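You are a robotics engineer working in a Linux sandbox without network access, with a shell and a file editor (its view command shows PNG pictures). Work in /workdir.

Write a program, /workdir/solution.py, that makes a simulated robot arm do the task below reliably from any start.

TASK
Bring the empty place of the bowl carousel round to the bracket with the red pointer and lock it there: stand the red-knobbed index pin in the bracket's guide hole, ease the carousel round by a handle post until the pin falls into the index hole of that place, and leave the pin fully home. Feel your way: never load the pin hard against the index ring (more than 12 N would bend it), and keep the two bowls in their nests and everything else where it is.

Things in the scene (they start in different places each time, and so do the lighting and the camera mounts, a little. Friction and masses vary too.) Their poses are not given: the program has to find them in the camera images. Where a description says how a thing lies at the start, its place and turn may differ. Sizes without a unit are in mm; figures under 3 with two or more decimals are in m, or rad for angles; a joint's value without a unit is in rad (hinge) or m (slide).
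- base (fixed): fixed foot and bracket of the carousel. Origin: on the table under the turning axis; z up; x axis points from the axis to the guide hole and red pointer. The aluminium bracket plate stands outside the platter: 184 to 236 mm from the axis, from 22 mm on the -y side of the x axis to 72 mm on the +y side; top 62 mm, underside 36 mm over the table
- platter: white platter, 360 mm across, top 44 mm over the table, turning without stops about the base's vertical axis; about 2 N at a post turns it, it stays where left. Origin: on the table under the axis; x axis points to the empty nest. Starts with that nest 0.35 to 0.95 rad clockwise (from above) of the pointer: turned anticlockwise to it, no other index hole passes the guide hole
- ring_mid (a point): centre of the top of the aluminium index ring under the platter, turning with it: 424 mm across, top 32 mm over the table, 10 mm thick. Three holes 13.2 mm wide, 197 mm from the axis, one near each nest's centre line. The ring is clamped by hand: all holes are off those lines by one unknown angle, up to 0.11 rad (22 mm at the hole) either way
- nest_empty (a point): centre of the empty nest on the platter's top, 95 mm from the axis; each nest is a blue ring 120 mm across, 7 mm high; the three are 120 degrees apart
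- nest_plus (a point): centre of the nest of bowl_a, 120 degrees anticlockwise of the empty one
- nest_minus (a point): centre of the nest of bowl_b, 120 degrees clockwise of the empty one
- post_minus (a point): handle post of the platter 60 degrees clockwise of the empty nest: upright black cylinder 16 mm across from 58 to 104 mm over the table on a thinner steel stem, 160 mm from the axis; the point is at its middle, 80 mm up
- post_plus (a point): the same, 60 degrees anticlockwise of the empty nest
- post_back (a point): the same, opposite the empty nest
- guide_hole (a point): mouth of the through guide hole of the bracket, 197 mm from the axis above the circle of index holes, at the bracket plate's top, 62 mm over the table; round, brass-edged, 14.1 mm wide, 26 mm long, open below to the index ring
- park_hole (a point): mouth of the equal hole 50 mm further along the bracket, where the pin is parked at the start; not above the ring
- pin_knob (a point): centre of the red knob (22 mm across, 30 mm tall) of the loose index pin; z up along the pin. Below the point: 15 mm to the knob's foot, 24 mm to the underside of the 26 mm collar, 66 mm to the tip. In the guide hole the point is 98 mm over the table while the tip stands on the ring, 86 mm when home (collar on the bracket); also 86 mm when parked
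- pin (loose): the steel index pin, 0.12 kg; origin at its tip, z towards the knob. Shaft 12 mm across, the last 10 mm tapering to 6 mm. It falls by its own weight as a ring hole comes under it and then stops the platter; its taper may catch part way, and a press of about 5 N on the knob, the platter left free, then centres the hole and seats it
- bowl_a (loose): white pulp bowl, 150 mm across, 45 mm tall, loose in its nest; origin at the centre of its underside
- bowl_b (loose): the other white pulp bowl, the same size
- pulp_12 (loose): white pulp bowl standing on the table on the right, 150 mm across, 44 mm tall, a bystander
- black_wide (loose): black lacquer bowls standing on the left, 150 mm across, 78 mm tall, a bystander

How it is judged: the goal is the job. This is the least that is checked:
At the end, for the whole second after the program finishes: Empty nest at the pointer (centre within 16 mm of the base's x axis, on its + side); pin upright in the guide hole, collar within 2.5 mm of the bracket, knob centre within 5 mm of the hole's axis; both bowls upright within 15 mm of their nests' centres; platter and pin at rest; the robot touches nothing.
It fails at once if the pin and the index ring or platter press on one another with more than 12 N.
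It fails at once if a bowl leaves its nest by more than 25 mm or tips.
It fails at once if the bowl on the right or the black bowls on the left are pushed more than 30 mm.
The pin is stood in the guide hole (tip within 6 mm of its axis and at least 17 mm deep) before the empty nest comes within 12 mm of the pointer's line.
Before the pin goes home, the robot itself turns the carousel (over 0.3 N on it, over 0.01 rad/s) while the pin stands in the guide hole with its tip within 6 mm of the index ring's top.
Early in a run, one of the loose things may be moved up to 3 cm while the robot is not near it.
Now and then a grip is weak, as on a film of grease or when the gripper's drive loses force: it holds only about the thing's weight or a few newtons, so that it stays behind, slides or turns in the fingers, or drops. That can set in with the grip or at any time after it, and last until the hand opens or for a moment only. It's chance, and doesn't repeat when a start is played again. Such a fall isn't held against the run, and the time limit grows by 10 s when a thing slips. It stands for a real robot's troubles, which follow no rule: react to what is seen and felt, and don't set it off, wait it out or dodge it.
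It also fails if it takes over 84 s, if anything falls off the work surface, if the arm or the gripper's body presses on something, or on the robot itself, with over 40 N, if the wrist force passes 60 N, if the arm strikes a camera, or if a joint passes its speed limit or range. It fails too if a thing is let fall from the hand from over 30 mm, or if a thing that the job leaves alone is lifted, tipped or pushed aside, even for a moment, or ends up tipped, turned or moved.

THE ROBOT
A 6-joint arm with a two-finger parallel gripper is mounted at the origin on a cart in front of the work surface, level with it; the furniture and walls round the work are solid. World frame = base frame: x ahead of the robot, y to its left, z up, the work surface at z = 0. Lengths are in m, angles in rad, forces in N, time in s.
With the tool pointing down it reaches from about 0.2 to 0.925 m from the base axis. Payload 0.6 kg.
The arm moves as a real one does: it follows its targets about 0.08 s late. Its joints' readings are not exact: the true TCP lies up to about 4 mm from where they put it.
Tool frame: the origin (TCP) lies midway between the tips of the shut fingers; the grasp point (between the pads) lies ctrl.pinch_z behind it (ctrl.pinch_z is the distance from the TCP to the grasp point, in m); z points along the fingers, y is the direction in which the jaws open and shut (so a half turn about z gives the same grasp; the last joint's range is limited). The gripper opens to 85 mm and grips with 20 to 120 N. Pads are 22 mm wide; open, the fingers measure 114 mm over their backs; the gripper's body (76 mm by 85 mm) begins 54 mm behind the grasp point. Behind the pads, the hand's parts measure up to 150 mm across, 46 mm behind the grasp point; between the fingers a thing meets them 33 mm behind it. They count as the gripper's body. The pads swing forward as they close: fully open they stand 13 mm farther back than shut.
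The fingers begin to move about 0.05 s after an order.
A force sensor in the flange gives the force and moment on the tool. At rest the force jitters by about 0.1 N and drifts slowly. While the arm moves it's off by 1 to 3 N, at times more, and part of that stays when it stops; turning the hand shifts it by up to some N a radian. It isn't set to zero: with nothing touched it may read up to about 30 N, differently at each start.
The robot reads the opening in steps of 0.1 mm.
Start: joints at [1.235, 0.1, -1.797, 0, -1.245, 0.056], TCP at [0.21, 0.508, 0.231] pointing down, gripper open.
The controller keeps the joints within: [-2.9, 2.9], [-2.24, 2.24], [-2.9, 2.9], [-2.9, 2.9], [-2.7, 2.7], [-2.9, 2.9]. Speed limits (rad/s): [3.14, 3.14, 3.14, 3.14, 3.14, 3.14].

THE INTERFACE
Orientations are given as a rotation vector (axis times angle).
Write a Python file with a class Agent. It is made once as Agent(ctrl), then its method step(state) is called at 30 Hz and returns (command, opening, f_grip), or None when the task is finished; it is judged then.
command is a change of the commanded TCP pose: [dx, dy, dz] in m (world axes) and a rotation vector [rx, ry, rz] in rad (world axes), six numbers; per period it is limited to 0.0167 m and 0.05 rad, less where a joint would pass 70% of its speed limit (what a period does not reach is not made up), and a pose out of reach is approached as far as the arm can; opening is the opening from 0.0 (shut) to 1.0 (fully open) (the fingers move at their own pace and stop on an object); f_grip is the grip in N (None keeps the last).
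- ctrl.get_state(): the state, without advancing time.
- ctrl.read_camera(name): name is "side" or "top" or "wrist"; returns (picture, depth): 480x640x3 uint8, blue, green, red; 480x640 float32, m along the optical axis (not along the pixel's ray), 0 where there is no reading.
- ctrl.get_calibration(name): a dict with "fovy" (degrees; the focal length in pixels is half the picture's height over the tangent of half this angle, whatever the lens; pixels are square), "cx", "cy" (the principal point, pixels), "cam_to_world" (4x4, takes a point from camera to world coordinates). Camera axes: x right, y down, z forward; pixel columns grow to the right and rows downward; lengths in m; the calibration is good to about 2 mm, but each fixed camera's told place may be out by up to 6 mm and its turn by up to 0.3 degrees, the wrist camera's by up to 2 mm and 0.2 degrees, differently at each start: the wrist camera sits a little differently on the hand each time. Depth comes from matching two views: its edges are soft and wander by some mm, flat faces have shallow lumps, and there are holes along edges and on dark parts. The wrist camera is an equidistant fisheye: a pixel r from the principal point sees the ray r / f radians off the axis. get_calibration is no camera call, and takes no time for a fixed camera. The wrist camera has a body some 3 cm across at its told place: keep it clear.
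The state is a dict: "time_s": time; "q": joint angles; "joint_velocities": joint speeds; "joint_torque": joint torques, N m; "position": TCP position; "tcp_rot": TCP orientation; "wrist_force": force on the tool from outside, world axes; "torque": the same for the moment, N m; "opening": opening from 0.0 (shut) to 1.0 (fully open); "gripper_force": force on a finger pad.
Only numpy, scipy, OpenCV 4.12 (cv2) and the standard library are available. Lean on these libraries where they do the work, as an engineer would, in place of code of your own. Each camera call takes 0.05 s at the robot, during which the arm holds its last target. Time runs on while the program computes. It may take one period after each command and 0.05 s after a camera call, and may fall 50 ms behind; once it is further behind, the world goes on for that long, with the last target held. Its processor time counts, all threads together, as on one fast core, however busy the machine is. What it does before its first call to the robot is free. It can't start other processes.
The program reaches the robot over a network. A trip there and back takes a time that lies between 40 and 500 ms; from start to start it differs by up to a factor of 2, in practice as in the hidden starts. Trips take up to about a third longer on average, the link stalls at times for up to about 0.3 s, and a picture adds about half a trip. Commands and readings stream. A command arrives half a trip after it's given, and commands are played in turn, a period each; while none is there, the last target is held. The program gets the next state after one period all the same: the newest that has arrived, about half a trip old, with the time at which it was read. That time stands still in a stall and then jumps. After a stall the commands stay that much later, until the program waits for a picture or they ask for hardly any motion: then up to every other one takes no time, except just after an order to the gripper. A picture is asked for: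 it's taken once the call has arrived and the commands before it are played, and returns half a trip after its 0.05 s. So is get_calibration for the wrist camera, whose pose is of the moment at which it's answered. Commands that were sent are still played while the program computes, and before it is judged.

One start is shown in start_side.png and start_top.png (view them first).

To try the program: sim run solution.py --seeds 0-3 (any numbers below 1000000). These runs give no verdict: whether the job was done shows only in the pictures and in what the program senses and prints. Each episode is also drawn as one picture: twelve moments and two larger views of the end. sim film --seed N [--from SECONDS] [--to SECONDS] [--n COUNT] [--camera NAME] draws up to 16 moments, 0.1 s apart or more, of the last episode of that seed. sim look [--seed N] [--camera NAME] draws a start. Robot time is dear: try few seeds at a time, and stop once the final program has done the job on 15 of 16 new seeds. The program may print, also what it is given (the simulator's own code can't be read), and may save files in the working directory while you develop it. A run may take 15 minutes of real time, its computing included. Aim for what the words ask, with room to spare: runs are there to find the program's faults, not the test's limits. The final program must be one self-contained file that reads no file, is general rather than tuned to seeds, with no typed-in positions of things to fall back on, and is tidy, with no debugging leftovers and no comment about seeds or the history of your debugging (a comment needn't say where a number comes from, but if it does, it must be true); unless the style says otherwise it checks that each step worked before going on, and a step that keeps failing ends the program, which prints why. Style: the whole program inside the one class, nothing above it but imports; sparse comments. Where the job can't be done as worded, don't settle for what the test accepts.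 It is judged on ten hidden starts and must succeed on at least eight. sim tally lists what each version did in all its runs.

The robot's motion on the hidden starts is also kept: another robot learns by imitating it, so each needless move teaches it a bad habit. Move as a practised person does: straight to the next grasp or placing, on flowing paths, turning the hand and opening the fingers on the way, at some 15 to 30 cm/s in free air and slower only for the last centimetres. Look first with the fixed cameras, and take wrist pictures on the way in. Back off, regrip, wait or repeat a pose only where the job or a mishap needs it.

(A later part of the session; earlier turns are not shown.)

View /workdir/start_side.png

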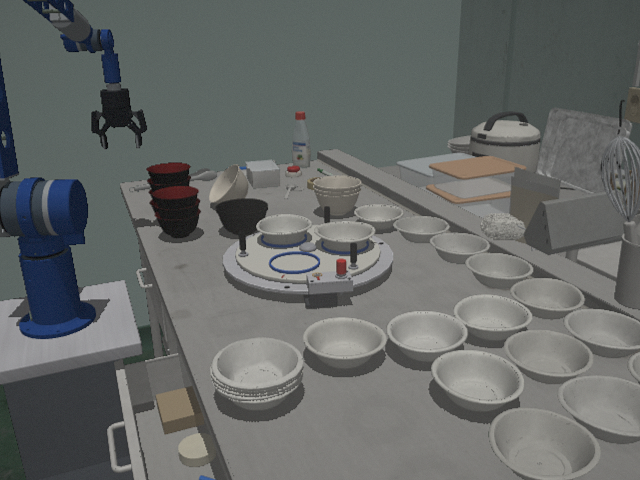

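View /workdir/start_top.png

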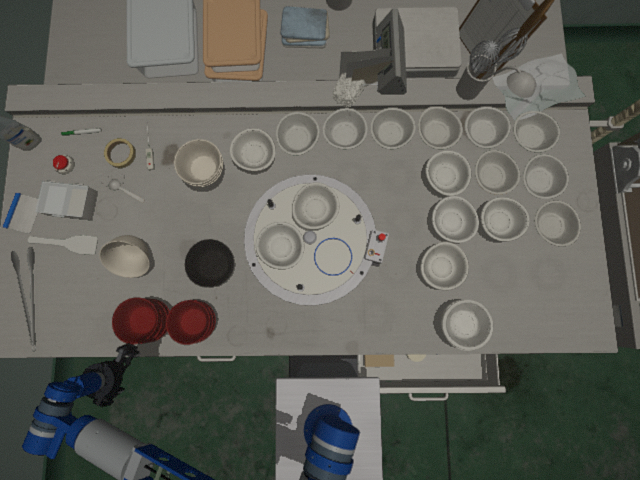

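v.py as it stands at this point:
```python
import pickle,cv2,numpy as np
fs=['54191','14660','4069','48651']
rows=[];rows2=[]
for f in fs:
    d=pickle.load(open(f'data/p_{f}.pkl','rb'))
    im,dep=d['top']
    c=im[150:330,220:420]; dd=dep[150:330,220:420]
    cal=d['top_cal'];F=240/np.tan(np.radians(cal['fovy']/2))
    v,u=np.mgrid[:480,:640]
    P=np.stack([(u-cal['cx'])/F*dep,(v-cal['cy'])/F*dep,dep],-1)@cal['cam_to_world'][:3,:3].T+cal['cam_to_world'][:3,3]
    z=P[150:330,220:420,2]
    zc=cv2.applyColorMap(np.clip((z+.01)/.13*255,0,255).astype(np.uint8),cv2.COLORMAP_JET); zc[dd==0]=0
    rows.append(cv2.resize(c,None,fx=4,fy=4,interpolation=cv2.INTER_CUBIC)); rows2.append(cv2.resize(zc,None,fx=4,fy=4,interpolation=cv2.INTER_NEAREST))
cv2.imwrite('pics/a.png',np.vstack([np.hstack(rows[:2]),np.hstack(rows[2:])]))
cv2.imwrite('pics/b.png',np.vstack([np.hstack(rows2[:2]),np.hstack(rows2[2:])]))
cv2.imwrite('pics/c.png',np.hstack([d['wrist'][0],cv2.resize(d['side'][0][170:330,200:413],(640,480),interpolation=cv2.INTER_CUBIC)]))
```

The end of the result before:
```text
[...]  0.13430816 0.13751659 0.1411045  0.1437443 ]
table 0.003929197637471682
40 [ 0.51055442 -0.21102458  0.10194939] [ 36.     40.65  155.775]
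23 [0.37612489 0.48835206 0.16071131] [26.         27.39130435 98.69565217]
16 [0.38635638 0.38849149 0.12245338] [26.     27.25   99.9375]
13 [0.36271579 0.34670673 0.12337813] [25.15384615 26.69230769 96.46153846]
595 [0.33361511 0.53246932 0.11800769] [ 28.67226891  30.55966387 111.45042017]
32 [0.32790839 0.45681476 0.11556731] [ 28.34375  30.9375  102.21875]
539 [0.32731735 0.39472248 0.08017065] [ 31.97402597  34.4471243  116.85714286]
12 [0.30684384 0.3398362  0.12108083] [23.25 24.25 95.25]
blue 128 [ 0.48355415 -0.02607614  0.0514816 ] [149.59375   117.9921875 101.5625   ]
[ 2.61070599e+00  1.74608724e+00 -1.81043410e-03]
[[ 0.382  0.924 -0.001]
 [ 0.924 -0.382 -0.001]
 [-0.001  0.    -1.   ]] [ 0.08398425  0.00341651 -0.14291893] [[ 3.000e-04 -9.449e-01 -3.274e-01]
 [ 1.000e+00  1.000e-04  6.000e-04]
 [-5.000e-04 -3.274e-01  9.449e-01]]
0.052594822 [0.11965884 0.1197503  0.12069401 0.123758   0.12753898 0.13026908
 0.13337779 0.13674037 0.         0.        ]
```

```bash
cd /workdir; cat > base.py <<'E'
import cv2
import numpy as np
from scipy import ndimage, optimize
from scipy.spatial.transform import Rotation, Slerp


class Agent:
    DT = 1 / 30
    UP = np.array([0.0, 0.0, 1.0])
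    THIRDS = np.arange(3) * 2 * np.pi / 3
    R_HOLE, R_POST, R_NEST = 0.197, 0.160, 0.095
    Z_RING, Z_PLATTER, Z_BRACKET, Z_POST = 0.032, 0.044, 0.062, 0.104

    def __init__(self, ctrl):
        self.ctrl = ctrl
        self.state = ctrl.get_state()
        self.pos = np.array(self.state["position"])
        self.rot = Rotation.from_rotvec(self.state["tcp_rot"])
        self.gap = 0.085
        self.script = self.run()

    def step(self, state):
        self.state = state
        try:
            pos, rot = next(self.script)
        except StopIteration:
            return None
        except RuntimeError as why:
            print("Stopped:", why)
            return None
        command = np.r_[pos - self.pos, (rot * self.rot.inv()).as_rotvec()]
        self.pos, self.rot = pos, rot
        return command, self.gap / 0.085, 30.0

    @staticmethod
    def polar(radius, angle, z=0.0):
        return np.stack(np.broadcast_arrays(radius * np.cos(angle), radius * np.sin(angle), z), -1)

    @staticmethod
    def wrap(angle):
        return (angle + np.pi) % (2 * np.pi) - np.pi

    @staticmethod
    def down(yaw):
        return Rotation.from_euler("xz", [np.pi, yaw])

    def look(self, name):
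        image, depth = self.ctrl.read_camera(name)
        cal = self.ctrl.get_calibration(name)
        return self.view(name, image, depth, cal)

    def view(self, name, image, depth, cal):
        pose = np.array(cal["cam_to_world"])
        return dict(image=image.astype(np.float32), depth=depth, R=pose[:3, :3], eye=pose[:3, 3], fisheye=name == "wrist",
                    f=240 / np.tan(np.radians(cal["fovy"] / 2)), c=np.array([cal["cx"], cal["cy"]]))

    def pixels(self, view, points):
        p = (points - view["eye"]) @ view["R"]
        r = np.maximum(np.hypot(p[..., 0], p[..., 1]), 1e-9)
        scale = np.arctan2(r, p[..., 2]) / r if view["fisheye"] else 1 / p[..., 2]
        return p[..., :2] * scale[..., None] * view["f"] + view["c"]

    def cloud(self, view, mask):
        v, u = np.nonzero(mask & (view["depth"] > 0))
        xy = (np.c_[u, v] - view["c"]) / view["f"]
        if view["fisheye"]:
            r = np.maximum(np.hypot(*xy.T), 1e-9)[:, None]
            xy *= np.tan(r) / r
        return (np.c_[xy, np.ones(len(xy))] * view["depth"][v, u][:, None]) @ view["R"].T + view["eye"]

    def sample(self, view, layer, points):
        uv = self.pixels(view, points)
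        return ndimage.map_coordinates(layer, [uv[..., 1], uv[..., 0]], order=1, mode="nearest")

    def spot(self, view, layer, guess, radius):
        g = np.linspace(-radius, radius, 31)
        x, y = np.meshgrid(g, g)
        disc = np.stack([x, y, 0 * x], -1)[np.hypot(x, y) <= radius]
        for _ in range(4):
            value = self.sample(view, layer, guess + disc)
            low = np.median(value)
            weight = np.maximum(value - low - 0.3 * (value.max() - low), 0) + 1e-9
            guess = guess + weight @ disc / weight.sum()
        return guess, value.max() - low

    def survey(self, view):
        b, g, r = cv2.split(view["image"])
        points = self.cloud(view, np.ones(b.shape, bool))
        view["eye"] = view["eye"] - self.UP * np.median(points[abs(points[:, 2]) < 0.015, 2])
        points = self.cloud(view, np.ones(b.shape, bool))
        cell = 0.005
        flat = points[(points[:, 2] > 0.02) & (points[:, 2] < 0.055)]
        grid = np.histogram2d(flat[:, 0], flat[:, 1], [200, 320], [[0.1, 1.1], [-0.8, 0.8]])[0] > 0
        rho = np.hypot(*np.mgrid[-48:49, -48:49]) * cell
        kernel = ((rho > 0.18) & (rho < 0.212)) * 1.0 - ((rho >= 0.212) & (rho < 0.24))
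        score = cv2.filter2D(grid.astype(np.float32), -1, kernel, borderType=cv2.BORDER_CONSTANT)
        i, j = np.unravel_index(score.argmax(), score.shape)
        axis = np.array([0.1 + (i + 0.5) * cell, -0.8 + (j + 0.5) * cell, 0.0])
        angles = np.arange(-np.pi, np.pi, 0.01)
        loop = self.polar(0.058, angles[::10])
        blue = cv2.GaussianBlur(b - r, (0, 0), 1.0)
        nest = angles[self.sample(view, blue, axis + self.polar(self.R_NEST, angles, 0.049)[:, None] + loop).sum(1).argmax()]
        dark = -np.log(g + 10)
        angles = nest + np.arange(-0.16, 0.16, 0.005)
        soft = cv2.GaussianBlur(dark, (0, 0), 1.0)
        hole = angles[self.sample(view, soft, axis + self.polar(self.R_HOLE, angles[:, None] + self.THIRDS, self.Z_RING)).sum(1).argmax()]
        found = [self.spot(view, dark, axis + p, 0.013) for p in self.polar(self.R_HOLE, hole + self.THIRDS, self.Z_RING)]
        holes = np.array([p for p, _ in found])
        fit = optimize.least_squares(lambda x: (self.polar(self.R_HOLE, x[2] + self.THIRDS)[:, :2] + x[:2] - holes[:, :2]).ravel(), [*axis[:2], hole], loss="soft_l1", f_scale=0.001)
        print('axis',axis,fit.x,'res',(fit.fun*1e3).round(1),[c for _,c in found],nest)
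        axis[:2], hole = fit.x[:2], fit.x[2]
        red = self.cloud(view, (r > 2 * g) & (r > 60))
        reach = np.hypot(*(red - axis)[:, :2].T)
        red = red[(reach > 0.2) & (reach < 0.26) & (red[:, 2] > 0.075) & (red[:, 2] < 0.12)]
        knob = np.r_[red[:, :2].mean(0), 0.086]
        angles = np.arctan2(*(knob - axis)[1::-1]) - np.arange(0.12, 0.34, 0.003)
        brass = (g - b) / (g + b + 1)
        loop = self.polar(0.009, np.arange(0, 6.28, 0.3))
        sc=self.sample(view, brass, axis + self.polar(self.R_HOLE, angles, self.Z_BRACKET)[:, None] + loop).mean(1)
        pointer = angles[sc.argmax()]
        print('pointer',pointer,sc.max(),np.median(sc),'park',Rotation.from_euler('z',-pointer).apply(knob-axis), 'turn',self.wrap(pointer-hole),self.wrap(pointer-nest))
        self.axis, self.nest, self.hole, self.pointer, self.knob = axis, nest, hole, pointer, knob

    def wait(self, seconds):
        for _ in range(round(seconds / self.DT)):
            yield self.pos, self.rot

    def path(self, *legs, blend=0.03):
        points = np.array([self.pos] + [leg[0] for leg in legs])
        rots = Rotation.concatenate([self.rot] + [leg[1] for leg in legs])
        turns = (rots[1:] * rots[:-1].inv()).magnitude()
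        speeds = np.array([leg[2] for leg in legs])
        spans = np.linalg.norm(np.diff(points, axis=0), axis=1)
        times = np.maximum.reduce([spans / speeds, turns / 1.3, np.full(len(legs), 1e-3)])
        knots = np.r_[0, np.cumsum(times)]
        n = max(2, int(np.ceil(blend / self.DT)))
        t = np.arange(-n, np.ceil(knots[-1] / self.DT) + n + 1) * self.DT
        window = np.hanning(n + 2)[1:-1]
        window /= window.sum()
        smooth = lambda x: np.convolve(x, window, "valid")[1:]
        xyz = np.stack([smooth(np.interp(t, knots, points[:, k])) for k in range(3)], 1)
        phase = np.clip(smooth(np.clip(t, 0, knots[-1])), 0, knots[-1])
        slerp = Slerp(knots, rots)(phase)
        for k in range(1,len(xyz)):
            yield xyz[k], slerp[k]
E
cat > t2.py <<'E'
import pickle,numpy as np,time
from base import Agent
for f in ['54191','14660','4069','48651']:
    d=pickle.load(open(f'data/p_{f}.pkl','rb'))
    a=Agent.__new__(Agent); t=time.time()
    a.survey(a.view('top',*d['top'],d['top_cal'])); print(time.time()-t)
E
python3 t2.py
```

```text
axis [ 0.5725 -0.0575  0.    ] [ 0.56999678 -0.05428675 -3.02856841] res [ 0.5  0.1 -0.3  0.4 -0.2 -0.4] [np.float32(1.7842948), np.float32(2.131723), np.float32(1.7117646)] -3.0715926535897946
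pointer -2.525129825345425 0.13981825 0.049441382 park [0.21543183 0.04862735 0.086     ] turn 0.5034385877087448 0.5464628282443695
0.06753802299499512
axis [0.5275 0.1475 0.    ] [ 0.52823519  0.14531312 -2.56305861] res [-0.2 -0.   0.3 -0.2 -0.1  0.2] [np.float32(1.9447043), np.float32(1.8879802), np.float32(1.8299458)] -2.5515926535898057
pointer -1.871468050506301 0.17971508 0.076090656 park [0.21422649 0.04903117 0.086     ] turn 0.6915905590656619 0.6801246030835046
0.04669618606567383
axis [0.5825 0.1275 0.    ] [0.5813345  0.1292526  2.84691116] res [ 0.5  0.3  0.1 -0.3 -0.7 -0. ] [np.float32(1.6420915), np.float32(1.7607791), np.float32(1.6459033)] 2.8884073464100783
pointer -2.4671970388830595 0.1481574 0.05247771 park [0.21656409 0.04956619 0.086     ] turn 0.9690771125571942 0.9275809218864488
0.045619964599609375
axis [ 0.5725 -0.0025  0.    ] [ 5.75004743e-01 -1.94357776e-03 -2.83738247e+00] res [-0.1 -0.2  0.1 -0.2  0.1  0.4] [np.float32(1.0779386), np.float32(1.486932), np.float32(1.2548077)] -2.911592653589798
pointer -2.0902191385227464 0.1295639 0.035170566 park [0.21379895 0.04825878 0.086     ] turn 0.7471633299679152 0.8213735150670516
0.04577445983886719
```

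```bash
cd /workdir; cat > exp_tail.py <<'E'

    def snap(self,name,tag):
        v=self.look(name); st=self.ctrl.get_state()
        self.log[tag]=(v,st,self.pos.copy(),self.rot.as_rotvec())
        print(tag,st['time_s'],(st['position']-self.pos).round(4),(Rotation.from_rotvec(st['tcp_rot'])*self.rot.inv()).as_rotvec().round(4))
        return v
    def run(self):
        import pickle
        self.log={}
        key=int(abs(self.state['wrist_force'][0])*1e4)
        self.survey(self.snap('top','top'))
        self.snap('side','side')
        rot=self.down(self.pointer+np.pi-0.363)
        self.gap=0.05
        yield from self.path((self.knob+self.UP*.10,rot,.28),(self.knob+self.UP*.055,rot,.15),blend=.5)
        self.snap('wrist','h0')
        yield from self.wait(.5)
        self.snap('wrist','h1')
        yield from self.path((self.knob+self.UP*.025,rot,.1),blend=.3)
        yield from self.wait(.3)
        self.snap('wrist','h2')
        self.snap('side','side2')
        self.log['est']=(self.axis,self.nest,self.hole,self.pointer,self.knob)
        pickle.dump(self.log,open(f'/workdir/data/e_{key}.pkl','wb'))
E
cat base.py exp_tail.py > exp.py; sim run exp.py --seeds 0-2
cat > v.py <<'E'
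import pickle,cv2,numpy as np
rows=[]
for f in ['54191','14660','4069']:
    d=pickle.load(open(f'data/e_{f}.pkl','rb'))
    dep=d['h1'][0]['depth']; zc=cv2.applyColorMap(np.clip((dep-.1)/.2*255,0,255).astype(np.uint8),cv2.COLORMAP_JET); zc[dep==0]=0
    rows.append(np.hstack([d['h1'][0]['image'].astype(np.uint8),zc,d['h2'][0]['image'].astype(np.uint8)]))
cv2.imwrite('pics/a.png',np.vstack(rows))
E
python3 v.py
```

View /workdir/pics/a.png

```text
seed 0: ran (7.4 s, 0.12 s of it while the program computed)
  peaks (forces smoothed over 0.04 s; joint_speed as a share of its limit): {'wrist_N': 1.06, 'joint_speed': 0.26}
  printed:
    top 0.1 [-0. -0.  0.] [ 0. -0. -0.]
    axis [ 0.5725 -0.0575  0.    ] [ 0.56999678 -0.05428675 -3.02856841] res [ 0.5  0.1 -0.3  0.4 -0.2 -0.4] [np.float32(1.7842948), np.float32(2.131723), np.float32(1.7117646)] -3.0715926535897946
    pointer -2.525129825345425 0.13981825 0.049441382 park [0.21543183 0.04862735 0.086     ] turn 0.5034385877087448 0.5464628282443695
    side 0.35 [-0. -0.  0.] [ 0. -0. -0.]
    h0 4.1 [-0.      0.0008  0.0007] [ 0.0004 -0.0013  0.0002]
    h1 4.8 [0.0003 0.0007 0.0007] [ 0.0004 -0.0013  0.0003]
    h2 5.9 [0.     0.0009 0.0004] [ 0.0007 -0.0007  0.0002]
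    side2 6.025 [0.0001 0.0008 0.0005] [ 0.0006 -0.0011  0.0002]
seed 1: ran (6.9 s, 0.06 s of it while the program computed)
  peaks (forces smoothed over 0.04 s; joint_speed as a share of its limit): {'wrist_N': 1.45, 'joint_speed': 0.21}
  printed:
    top 0.1 [-0. -0.  0.] [ 0. -0. -0.]
    axis [0.5275 0.1475 0.    ] [ 0.52823519  0.14531312 -2.56305861] res [-0.2 -0.   0.3 -0.2 -0.1  0.2] [np.float32(1.9447043), np.float32(1.8879802), np.float32(1.8299458)] -2.5515926535898057
    pointer -1.871468050506301 0.17971508 0.076090656 park [0.21422649 0.04903117 0.086     ] turn 0.6915905590656619 0.6801246030835046
    side 0.275 [-0.  0.  0.] [ 0. -0. -0.]
    h0 3.6417 [-0.0001  0.0008  0.0006] [ 0.0012 -0.0006  0.0004]
    h1 4.35 [0.0002 0.0008 0.0007] [ 0.0011 -0.0008  0.0004]
    h2 5.45 [-0.0001  0.0006  0.0003] [ 0.0012 -0.0001 -0.    ]
    side2 5.5667 [0.0001 0.0006 0.0005] [ 0.0011 -0.0005  0.    ]
seed 2: ran (6.83 s, 0.12 s of it while the program computed)
  peaks (forces smoothed over 0.04 s; joint_speed as a share of its limit): {'wrist_N': 1.04, 'joint_speed': 0.23}
  printed:
    top 0.2083 [ 0. -0.  0.] [ 0. -0. -0.]
    axis [0.5825 0.1275 0.    ] [0.5813345  0.1292526  2.84691116] res [ 0.5  0.3  0.1 -0.3 -0.7 -0. ] [np.float32(1.6420915), np.float32(1.7607791), np.float32(1.6459033)] 2.8884073464100783
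    pointer -2.4671970388830595 0.1481574 0.05247771 park [0.21656409 0.04956619 0.086     ] turn 0.9690771125571942 0.9275809218864488
    side 0.4 [0. 0. 0.] [ 0. -0.  0.]
    h0 3.5667 [-0.      0.0008  0.0006] [ 0.0003 -0.0011  0.0005]
    h1 4.2417 [0.0002 0.0008 0.0007] [ 0.0005 -0.0013  0.0004]
    h2 5.325 [-0.      0.0006  0.0004] [ 0.0005 -0.0007  0.    ]
    side2 5.45 [0.     0.0006 0.0005] [ 0.0005 -0.0009  0.    ]
seed 0 drawn, picture: /workdir/pics/film_7_0.png
seed 1 drawn, picture: /workdir/pics/film_7_1.png
seed 2 drawn, picture: /workdir/pics/film_7_2.png
3 run
```

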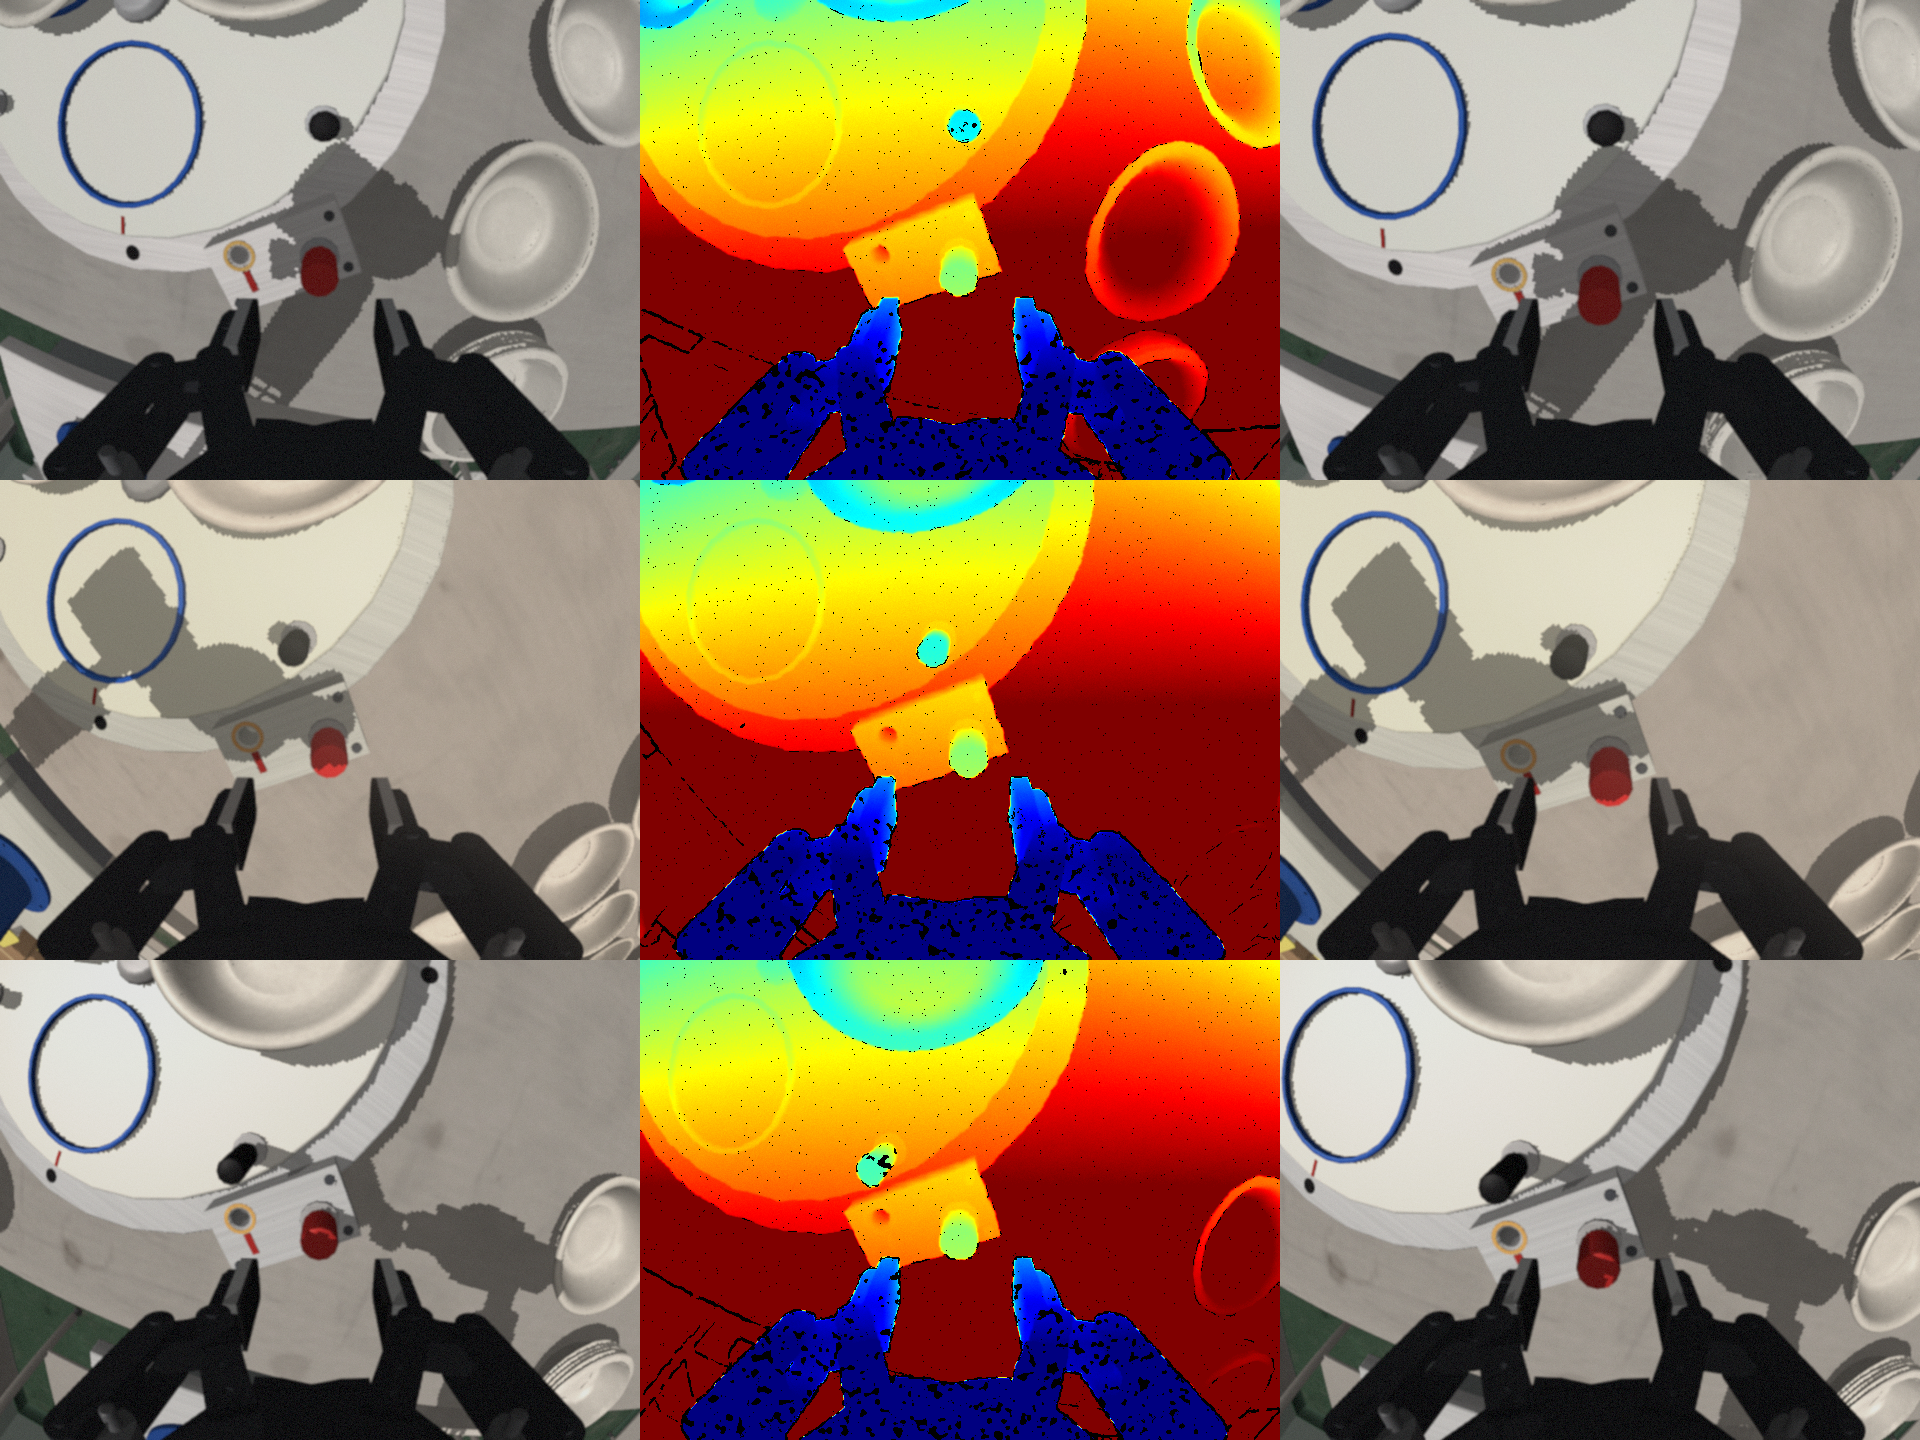

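```bash
cd /workdir; cat > t3.py <<'E'
import pickle,numpy as np,time,cv2
from base import Agent
from scipy import optimize
from scipy.spatial.transform import Rotation
np.set_printoptions(precision=2,suppress=True,linewidth=160)
a=Agent.__new__(Agent)
def rays(view,uv):
    xy=(uv-view['c'])/view['f']
    if view['fisheye']:
        r=np.maximum(np.hypot(*xy.T),1e-9)[:,None]; xy=xy*np.tan(r)/r
    d=np.c_[xy,np.ones(len(xy))]@view['R'].T
    return d/np.linalg.norm(d,axis=1)[:,None]
def sdf(p,c,ax):
    h=(p-c)@ax; r=np.sqrt(np.maximum(((p-c)**2).sum(-1)-h*h,0))
    a_,b_=r-.011,abs(h)-.015
    return np.minimum(np.maximum(a_,b_),0)+np.hypot(np.maximum(a_,0),np.maximum(b_,0))
for f in ['54191','14660','4069']:
    d=pickle.load(open(f'data/e_{f}.pkl','rb'))
    axis,nest,hole,pointer,knob=d['est']
    print(f,'top turn',a.wrap(pointer-hole)*160)
    for k in ['h0','h1','h2']:
        v,st,_,_=d[k]
        b,g,r=cv2.split(v['image'])
        P=a.cloud(v,np.ones(b.shape,bool))
        B=Rotation.from_euler('z',-pointer).apply(P-axis)
        br=(B[:,0]>.195)&(B[:,0]<.228)&(B[:,1]>.015)&(B[:,1]<.032)&(abs(B[:,2]-.062)<.01)
        rr=np.hypot(B[:,0],B[:,1])
        pl=(rr<.175)&(abs(B[:,2]-.044)<.008)
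        co=np.linalg.lstsq(np.c_[B[pl,0]-.197,B[pl,1],np.ones(pl.sum())],B[pl,2],rcond=None)[0]
        zb=np.median(B[br,2])
        T=Rotation.from_rotvec(st['tcp_rot']).inv().apply(P-st['position'])
        tip=T[(abs(T[:,0])<.015)&(T[:,2]>-.02)&(T[:,2]<0.004)&(abs(T[:,1])<.04)]
        L,Rr=tip[tip[:,1]>0],tip[tip[:,1]<0]
        fy=[(np.percentile(L[:,1],q)+np.percentile(Rr[:,1],100-q))/2*1e3 for q in(10,25,50)]
        red=(r>1.8*g)&(r>35)
        uv=a.pixels(v,knob); n,l=cv2.connectedComponents(red.astype(np.uint8)); m=l==l[int(uv[1]),int(uv[0])]
        K=a.cloud(v,cv2.erode(m.astype(np.uint8),np.ones((7,7)))>0)
        c=cv2.findContours(m.astype(np.uint8),cv2.RETR_EXTERNAL,cv2.CHAIN_APPROX_NONE)[0][0][:,0]
        D=rays(v,c.astype(float)); t=np.linalg.norm(knob-v['eye'])+np.linspace(-.025,.025,51)
        S=v['eye']+D[:,None]*t[:,None]
        fit=optimize.least_squares(lambda x:np.r_[sdf(K,x[:3],a.UP)*.3,sdf(S,x[:3],a.UP).min(1)+x[3]],[*knob,0],x_scale=1e-3)
        brass=(g-b)/(g+b+1)
        loop=a.polar(np.array([.008,.009])[:,None],np.arange(0,6.28,.2)).reshape(-1,3)
        g0=axis+a.polar(.197,pointer,zb)
        gr=np.stack([*np.meshgrid(*[np.arange(-.01,.0101,.0005)]*2),np.zeros((41,41))],-1).reshape(-1,3)
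        sb=cv2.GaussianBlur(brass,(0,0),1)
        g1=g0+gr[a.sample(v,sb,g0+gr[:,None]+loop).mean(1).argmax()]
        g2=g1+gr[a.sample(v,sb,g1+gr[:,None]/8+loop).mean(1).argmax()]/8
        prof=[a.sample(v,brass,g2+a.polar(q,np.arange(0,6.28,.1))).mean() for q in np.arange(.005,.013,.001)]
        h,con=a.spot(v,-np.log(g+10),axis+a.polar(.197,hole,zb-.03)+g2-g0,.013)
        ch=np.linalg.norm((h-g2)[:2])
        Bf=lambda p:Rotation.from_euler('z',-pointer).apply(p)*1e3
        print(k,'zb %.1f'%(zb*1e3),'plat',co*1e3,'fy',np.array(fy),'ftip x,z',np.percentile(tip[:,0],90).round(4),np.percentile(tip[:,2],97).round(4),'\n    knob',Bf(fit.x[:3]-axis),fit.x[3].round(4),'guide',Bf(g2-axis),'rel',Bf(fit.x[:3]-g2),'turn %.2f'%(2*np.arcsin(ch/.394)*160),con)
    print(np.array(prof))
E
python3 t3.py
```

```text
54191 top turn 80.55017403339917
h0 zb 62.1 plat [ 3.41 -8.79 44.61] fy [0.99 1.02 1.12] ftip x,z 0.01 -0.0028 
    knob [221.73  47.46  85.67] 0.0012 guide [203.42  -2.18  62.11] rel [18.3  49.64 23.56] turn 80.75 2.1301029
h1 zb 62.1 plat [ 3.1  -8.76 44.58] fy [1.12 1.1  1.12] ftip x,z 0.01 -0.0002 
    knob [221.84  47.39  85.56] 0.0012 guide [203.4   -2.32  62.06] rel [18.44 49.71 23.5 ] turn 80.70 2.5213292
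h2 zb 62.1 plat [ 2.82 -9.36 44.63] fy [1.01 1.01 1.06] ftip x,z 0.01 -0.0007 
    knob [221.68  47.52  85.72] 0.0011 guide [203.29  -2.16  62.14] rel [18.4  49.67 23.58] turn 80.72 2.074897
[0.01 0.01 0.01 0.08 0.22 0.23 0.08 0.02]
14660 top turn 110.6544894505059
h0 zb 60.6 plat [-0.14 -4.38 42.85] fy [-1.   -0.95 -0.46] ftip x,z 0.0098 -0.0025 
    knob [223.62  52.9   84.31] 0.0013 guide [204.95   2.86  60.57] rel [18.67 50.05 23.74] turn 111.72 1.8694546
h1 zb 60.6 plat [-0.57 -4.48 42.8 ] fy [-0.94 -0.89 -0.17] ftip x,z 0.0099 0.0001 
    knob [223.72  52.86  84.3 ] 0.0013 guide [205.21   2.87  60.6 ] rel [18.51 49.99 23.7 ] turn 111.91 1.9681077
h2 zb 60.8 plat [ 1.22 -7.77 43.14] fy [-0.96 -0.97 -0.35] ftip x,z 0.0099 0.0 
    knob [223.58  52.94  84.52] 0.0012 guide [205.12   3.37  60.77] rel [18.46 49.57 23.75] turn 112.28 2.2562172
[0.04 0.04 0.04 0.1  0.21 0.23 0.11 0.05]
4069 top turn 155.05233800915107
h0 zb 59.7 plat [-2.75  7.82 41.7 ] fy [0.65 0.65 1.1 ] ftip x,z 0.009 -0.0001 
    knob [225.83  47.19  83.66] 0.0013 guide [207.29  -2.54  59.71] rel [18.54 49.74 23.95] turn 154.75 1.7704451
h1 zb 59.7 plat [-2.7   8.05 41.66] fy [0.8  0.77 0.8 ] ftip x,z 0.0091 -0.0018 
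    knob [225.93  47.16  83.63] 0.0013 guide [207.34  -2.58  59.68] rel [18.59 49.74 23.95] turn 154.71 1.7666714
h2 zb 60.0 plat [-4.68  6.13 41.71] fy [0.69 0.69 0.71] ftip x,z 0.0089 -0.0004 
    knob [225.77  47.14  83.88] 0.0013 guide [206.98  -2.93  59.98] rel [18.79 50.08 23.9 ] turn 154.20 1.8943062
[0.01 0.01 0.02 0.1  0.23 0.25 0.1  0.02]
```

```bash
cd /workdir; cat > exp_tail.py <<'E'

    def rays(self, view, uv):
        xy = (uv - view["c"]) / view["f"]
        if view["fisheye"]:
            r = np.maximum(np.hypot(*xy.T), 1e-9)[:, None]
            xy = xy * np.tan(r) / r
        return np.c_[xy, np.ones(len(xy))] @ view["R"].T

    def snap(self,name,tag):
        v=self.look(name); st=self.ctrl.get_state()
        self.log[tag]=(v,st,self.pos.copy(),self.rot.as_rotvec())
        return v

    def refine(self,v):
        b,g,r=cv2.split(v['image'])
        st=self.ctrl.get_state()
        P=self.cloud(v,np.ones(b.shape,bool))
        Rt=Rotation.from_rotvec(st['tcp_rot'])
        T=Rt.inv().apply(P-st['position'])
        tip=T[(abs(T[:,0])<.015)&(T[:,2]>-.02)&(T[:,2]<0.004)&(abs(T[:,1])<.04)][:,1]
        fy=(np.percentile(tip[tip>0],20)+np.percentile(tip[tip<0],80))/2
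        v['eye']=v['eye']-Rt.apply([0,fy,0])+self.pos-st['position']
        P=self.cloud(v,np.ones(b.shape,bool))
        B=Rotation.from_euler('z',-self.pointer).apply(P-self.axis)
        zb=np.median(B[(B[:,0]>.195)&(B[:,0]<.228)&(B[:,1]>.015)&(B[:,1]<.032)&(abs(B[:,2]-.062)<.01),2])
        brass=cv2.GaussianBlur((g-b)/(g+b+1),(0,0),1)
        loop=self.polar(.0095,np.arange(0,6.28,.2))
        g0=self.axis+self.polar(.197,self.pointer,zb)
        gr=np.stack([*np.meshgrid(*[np.arange(-.02,.0201,.001)]*2),np.zeros((41,41))],-1).reshape(-1,3)
        for k in (1,.1): g0=g0+k*gr[self.sample(v,brass,g0+k*gr[:,None]+loop).mean(1).argmax()]
        self.guide=g0
        self.axis=g0-self.polar(.197,self.pointer,.062)
        h,con=self.spot(v,-np.log(g+10),self.axis+self.polar(.197,self.hole,.032),.013)
        self.turn=2*np.arcsin(np.linalg.norm((h-g0)[:2])/.394)
        self.knob=g0+Rotation.from_euler('z',self.pointer).apply([.0185,.05,.024])
        p0=self.axis+self.polar(.16,self.nest+np.pi/3,.104)
        top=P[(np.hypot(*(P-p0)[:,:2].T)<.016)&(abs(P[:,2]-p0[2])<.003)]
        self.post=top.mean(0)
        print('fy',fy,'zb',zb,'turn',self.turn*160,'post',len(top),(self.post-p0)*1e3,np.hypot(*(self.post-self.axis)[:2]))

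    def run(self):
        import pickle
        self.log={}; self.tr=[]
        key=int(abs(self.state['wrist_force'][0])*1e4)
        self.tag=''
        for x in self.run2():
            s=self.state
            self.tr.append((self.tag,s['time_s'],s['position'],self.pos,s['wrist_force'],s['opening'],s['gripper_force'],s['torque']))
            yield x
        self.log['tr']=self.tr
        self.log['est']=(self.axis,self.nest,self.hole,self.pointer,self.knob,self.guide,self.turn,self.post)
        pickle.dump(self.log,open(f'/workdir/data/f_{key}.pkl','wb'))
    def run2(self):
        UP=self.UP
        self.survey(self.snap('top','top'))
        self.snap('side','side')
        rot=self.down(self.pointer+np.pi-0.355)
        self.gap=0.046
        yield from self.path((self.knob+UP*.10,rot,.28),(self.knob+UP*.055,rot,.15),blend=.5)
        self.refine(self.snap('wrist','h0'))
        self.tag='down'
        yield from self.path((self.knob+UP*.02,rot,.12),(self.knob-UP*.012,rot,.08),blend=.25)
        self.gap=0; self.tag='close'
        yield from self.wait(.8)
        self.snap('wrist','g0')
        self.tag='lift'
        yield from self.path((self.pos+UP*.048,rot,.08),blend=.25)
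        self.snap('wrist','g1'); self.snap('side','s1')
        self.tag='transit'
        yield from self.path((self.pos+(self.guide-self.knob)*[1,1,0],rot,.1),blend=.25)
        self.snap('wrist','g2')
        self.tag='insert'
        yield from self.path((self.pos-UP*.033,rot,.025),blend=.2)
        self.tag='feel'
        yield from self.wait(.3)
        f0=self.state['wrist_force'][2]
        for i in range(100):
            if self.state['wrist_force'][2]-f0>3.5: break
            yield self.pos-UP*.00007,rot
        yield from self.wait(.3)
        self.snap('wrist','g3')
        self.gap=.034; self.tag='open'
        yield from self.wait(.5)
        a0=np.arctan2(*(self.post-self.axis)[1::-1])
        at=lambda a,z:self.axis+self.polar(.16,a,z)
        self.tag='topost'
        yield from self.path((self.guide+UP*.062,rot,.12),(at(a0,.124),self.down(a0+np.pi),.15),(at(a0,.082),self.down(a0+np.pi),.1),blend=.25)
        self.snap('wrist','p0');self.snap('side','s2')
        a1=a0+self.turn+(self.state['opening']*.085/2-.008)/.16
        self.a1=a1;self.log['a1']=a1
        self.tag='turn'
        yield from self.path(*[(at(a,.082),self.down(a+np.pi),.06) for a in np.linspace(a0,a1-.006/.16,20)[1:]],blend=.5)
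        self.tag='creep'
        a=a1-.006/.16
        t=self.polar(1,a1+np.pi/2)
        f0=self.state['wrist_force']@t
        for i in range(140):
            if f0-self.state['wrist_force']@t>4: break
            a+=.0001/.16
            if i%10==0: self.snap('side','c%d'%i)
            yield at(a,.082),self.down(a+np.pi)
        yield from self.wait(.4)
        self.snap('side','s3');self.snap('wrist','p1')
        self.tag='leave'
        a-=.005/.16
        yield from self.path((at(a,.082),self.down(a+np.pi),.04),(at(a,.15),self.down(a+np.pi),.15),blend=.2)
        self.snap('side','s4')
E
cat base.py exp_tail.py > exp.py; sim run exp.py --seeds 1-2
cat > tr.py <<'E'
import pickle,sys,numpy as np
np.set_printoptions(precision=2,suppress=True,linewidth=160)
from scipy.spatial.transform import Rotation
d=pickle.load(open(f'data/f_{sys.argv[1]}.pkl','rb'))
axis,nest,hole,pointer,knob,guide,turn,post=d['est']
f0=None
for i,(tag,t,p,c,f,o,gf,tq) in enumerate(d['tr']):
    if not tag: continue
    if f0 is None: f0=f
    if tag in('turn','creep','leave'):
        an=lambda p:((np.arctan2(*(p-axis)[1::-1])-d['a1']+np.pi)%(2*np.pi)-np.pi)*160
        if i%3==0: print(tag,'%.2f %.2f %.2f'%(t,an(c),an(p)),Rotation.from_euler('z',-np.arctan2(*(p-axis)[1::-1])).apply(f-f0),'%.1f'%(o*85))
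    elif i%3==0: print(tag,'%.2f'%t,(c-guide)*1e3,(p-c)*1e3,f-f0,'%.1f %.1f'%(o*85,gf))
E
python3 tr.py 14660
```

```text
seed 1: stopped at 22.37 s: the program stopped with an error, or used up its computing time (22.37 s, 0.13 s of it while the program computed)
  peaks (forces smoothed over 0.04 s; joint_speed as a share of its limit): {'wrist_N': 7.45, 'joint_speed': 0.37}
  printed:
    Traceback (most recent call last):
      File "/workdir/exp.py", line 25, in step
        pos, rot = next(self.script)
                   ~~~~^^^^^^^^^^^^^
      File "/workdir/exp.py", line 197, in run
        pickle.dump(self.log,open(f'/workdir/data/f_{key}.pkl','wb'))
        ~~~~~~~~~~~^^^^^^^^^^^^^^^^^^^^^^^^^^^^^^^^^^^^^^^^^^^^^^^^^^
    OSError: [Errno 27] File too large
    axis [0.5275 0.1475 0.    ] [ 0.52823519  0.14531312 -2.56305861] res [-0.2 -0.   0.3 -0.2 -0.1  0.2] [np.float32(1.9447043), np.float32(1.8879802), np.float32(1.8299458)] -2.5515926535898057
    pointer -1.871468050506301 0.17971508 0.076090656 park [0.21422649 0.04903117 0.086     ] turn 0.6915905590656619 0.6801246030835046
    fy -0.000873706615614209 zb 0.05992660332751229 turn 112.03121307689048 post 607 [-2.56895353 -0.01321895 -0.67617436] 0.15986329914422956
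seed 2: stopped at 23.44 s: the program stopped with an error, or used up its computing time (23.44 s, 0.15 s of it while the program computed)
  peaks (forces smoothed over 0.04 s; joint_speed as a share of its limit): {'wrist_N': 8.91, 'joint_speed': 0.39}
  printed:
    Traceback (most recent call last):
      File "/workdir/exp.py", line 25, in step
        pos, rot = next(self.script)
                   ~~~~^^^^^^^^^^^^^
      File "/workdir/exp.py", line 197, in run
        pickle.dump(self.log,open(f'/workdir/data/f_{key}.pkl','wb'))
        ~~~~~~~~~~~^^^^^^^^^^^^^^^^^^^^^^^^^^^^^^^^^^^^^^^^^^^^^^^^^^
    OSError: [Errno 27] File too large
    axis [0.5825 0.1275 0.    ] [0.5813345  0.1292526  2.84691116] res [ 0.5  0.3  0.1 -0.3 -0.7 -0. ] [np.float32(1.6420915), np.float32(1.7607791), np.float32(1.6459033)] 2.8884073464100783
    pointer -2.4671970388830595 0.1481574 0.05247771 park [0.21656409 0.04956619 0.086     ] turn 0.9690771125571942 0.9275809218864488
    fy 0.0005777048355118577 zb 0.05905457622955098 turn 154.6125298610614 post 523 [ 2.9965318  -2.00900122 -0.58960267] 0.15937166404828051
seed 1 drawn, picture: /workdir/pics/film_9_1.png
seed 2 drawn, picture: /workdir/pics/film_9_2.png
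2 run
Traceback (most recent call last):
  File "/workdir/tr.py", line 4, in <module>
    d=pickle.load(open(f'data/f_{sys.argv[1]}.pkl','rb'))
_pickle.UnpicklingError: pickle data was truncated
```

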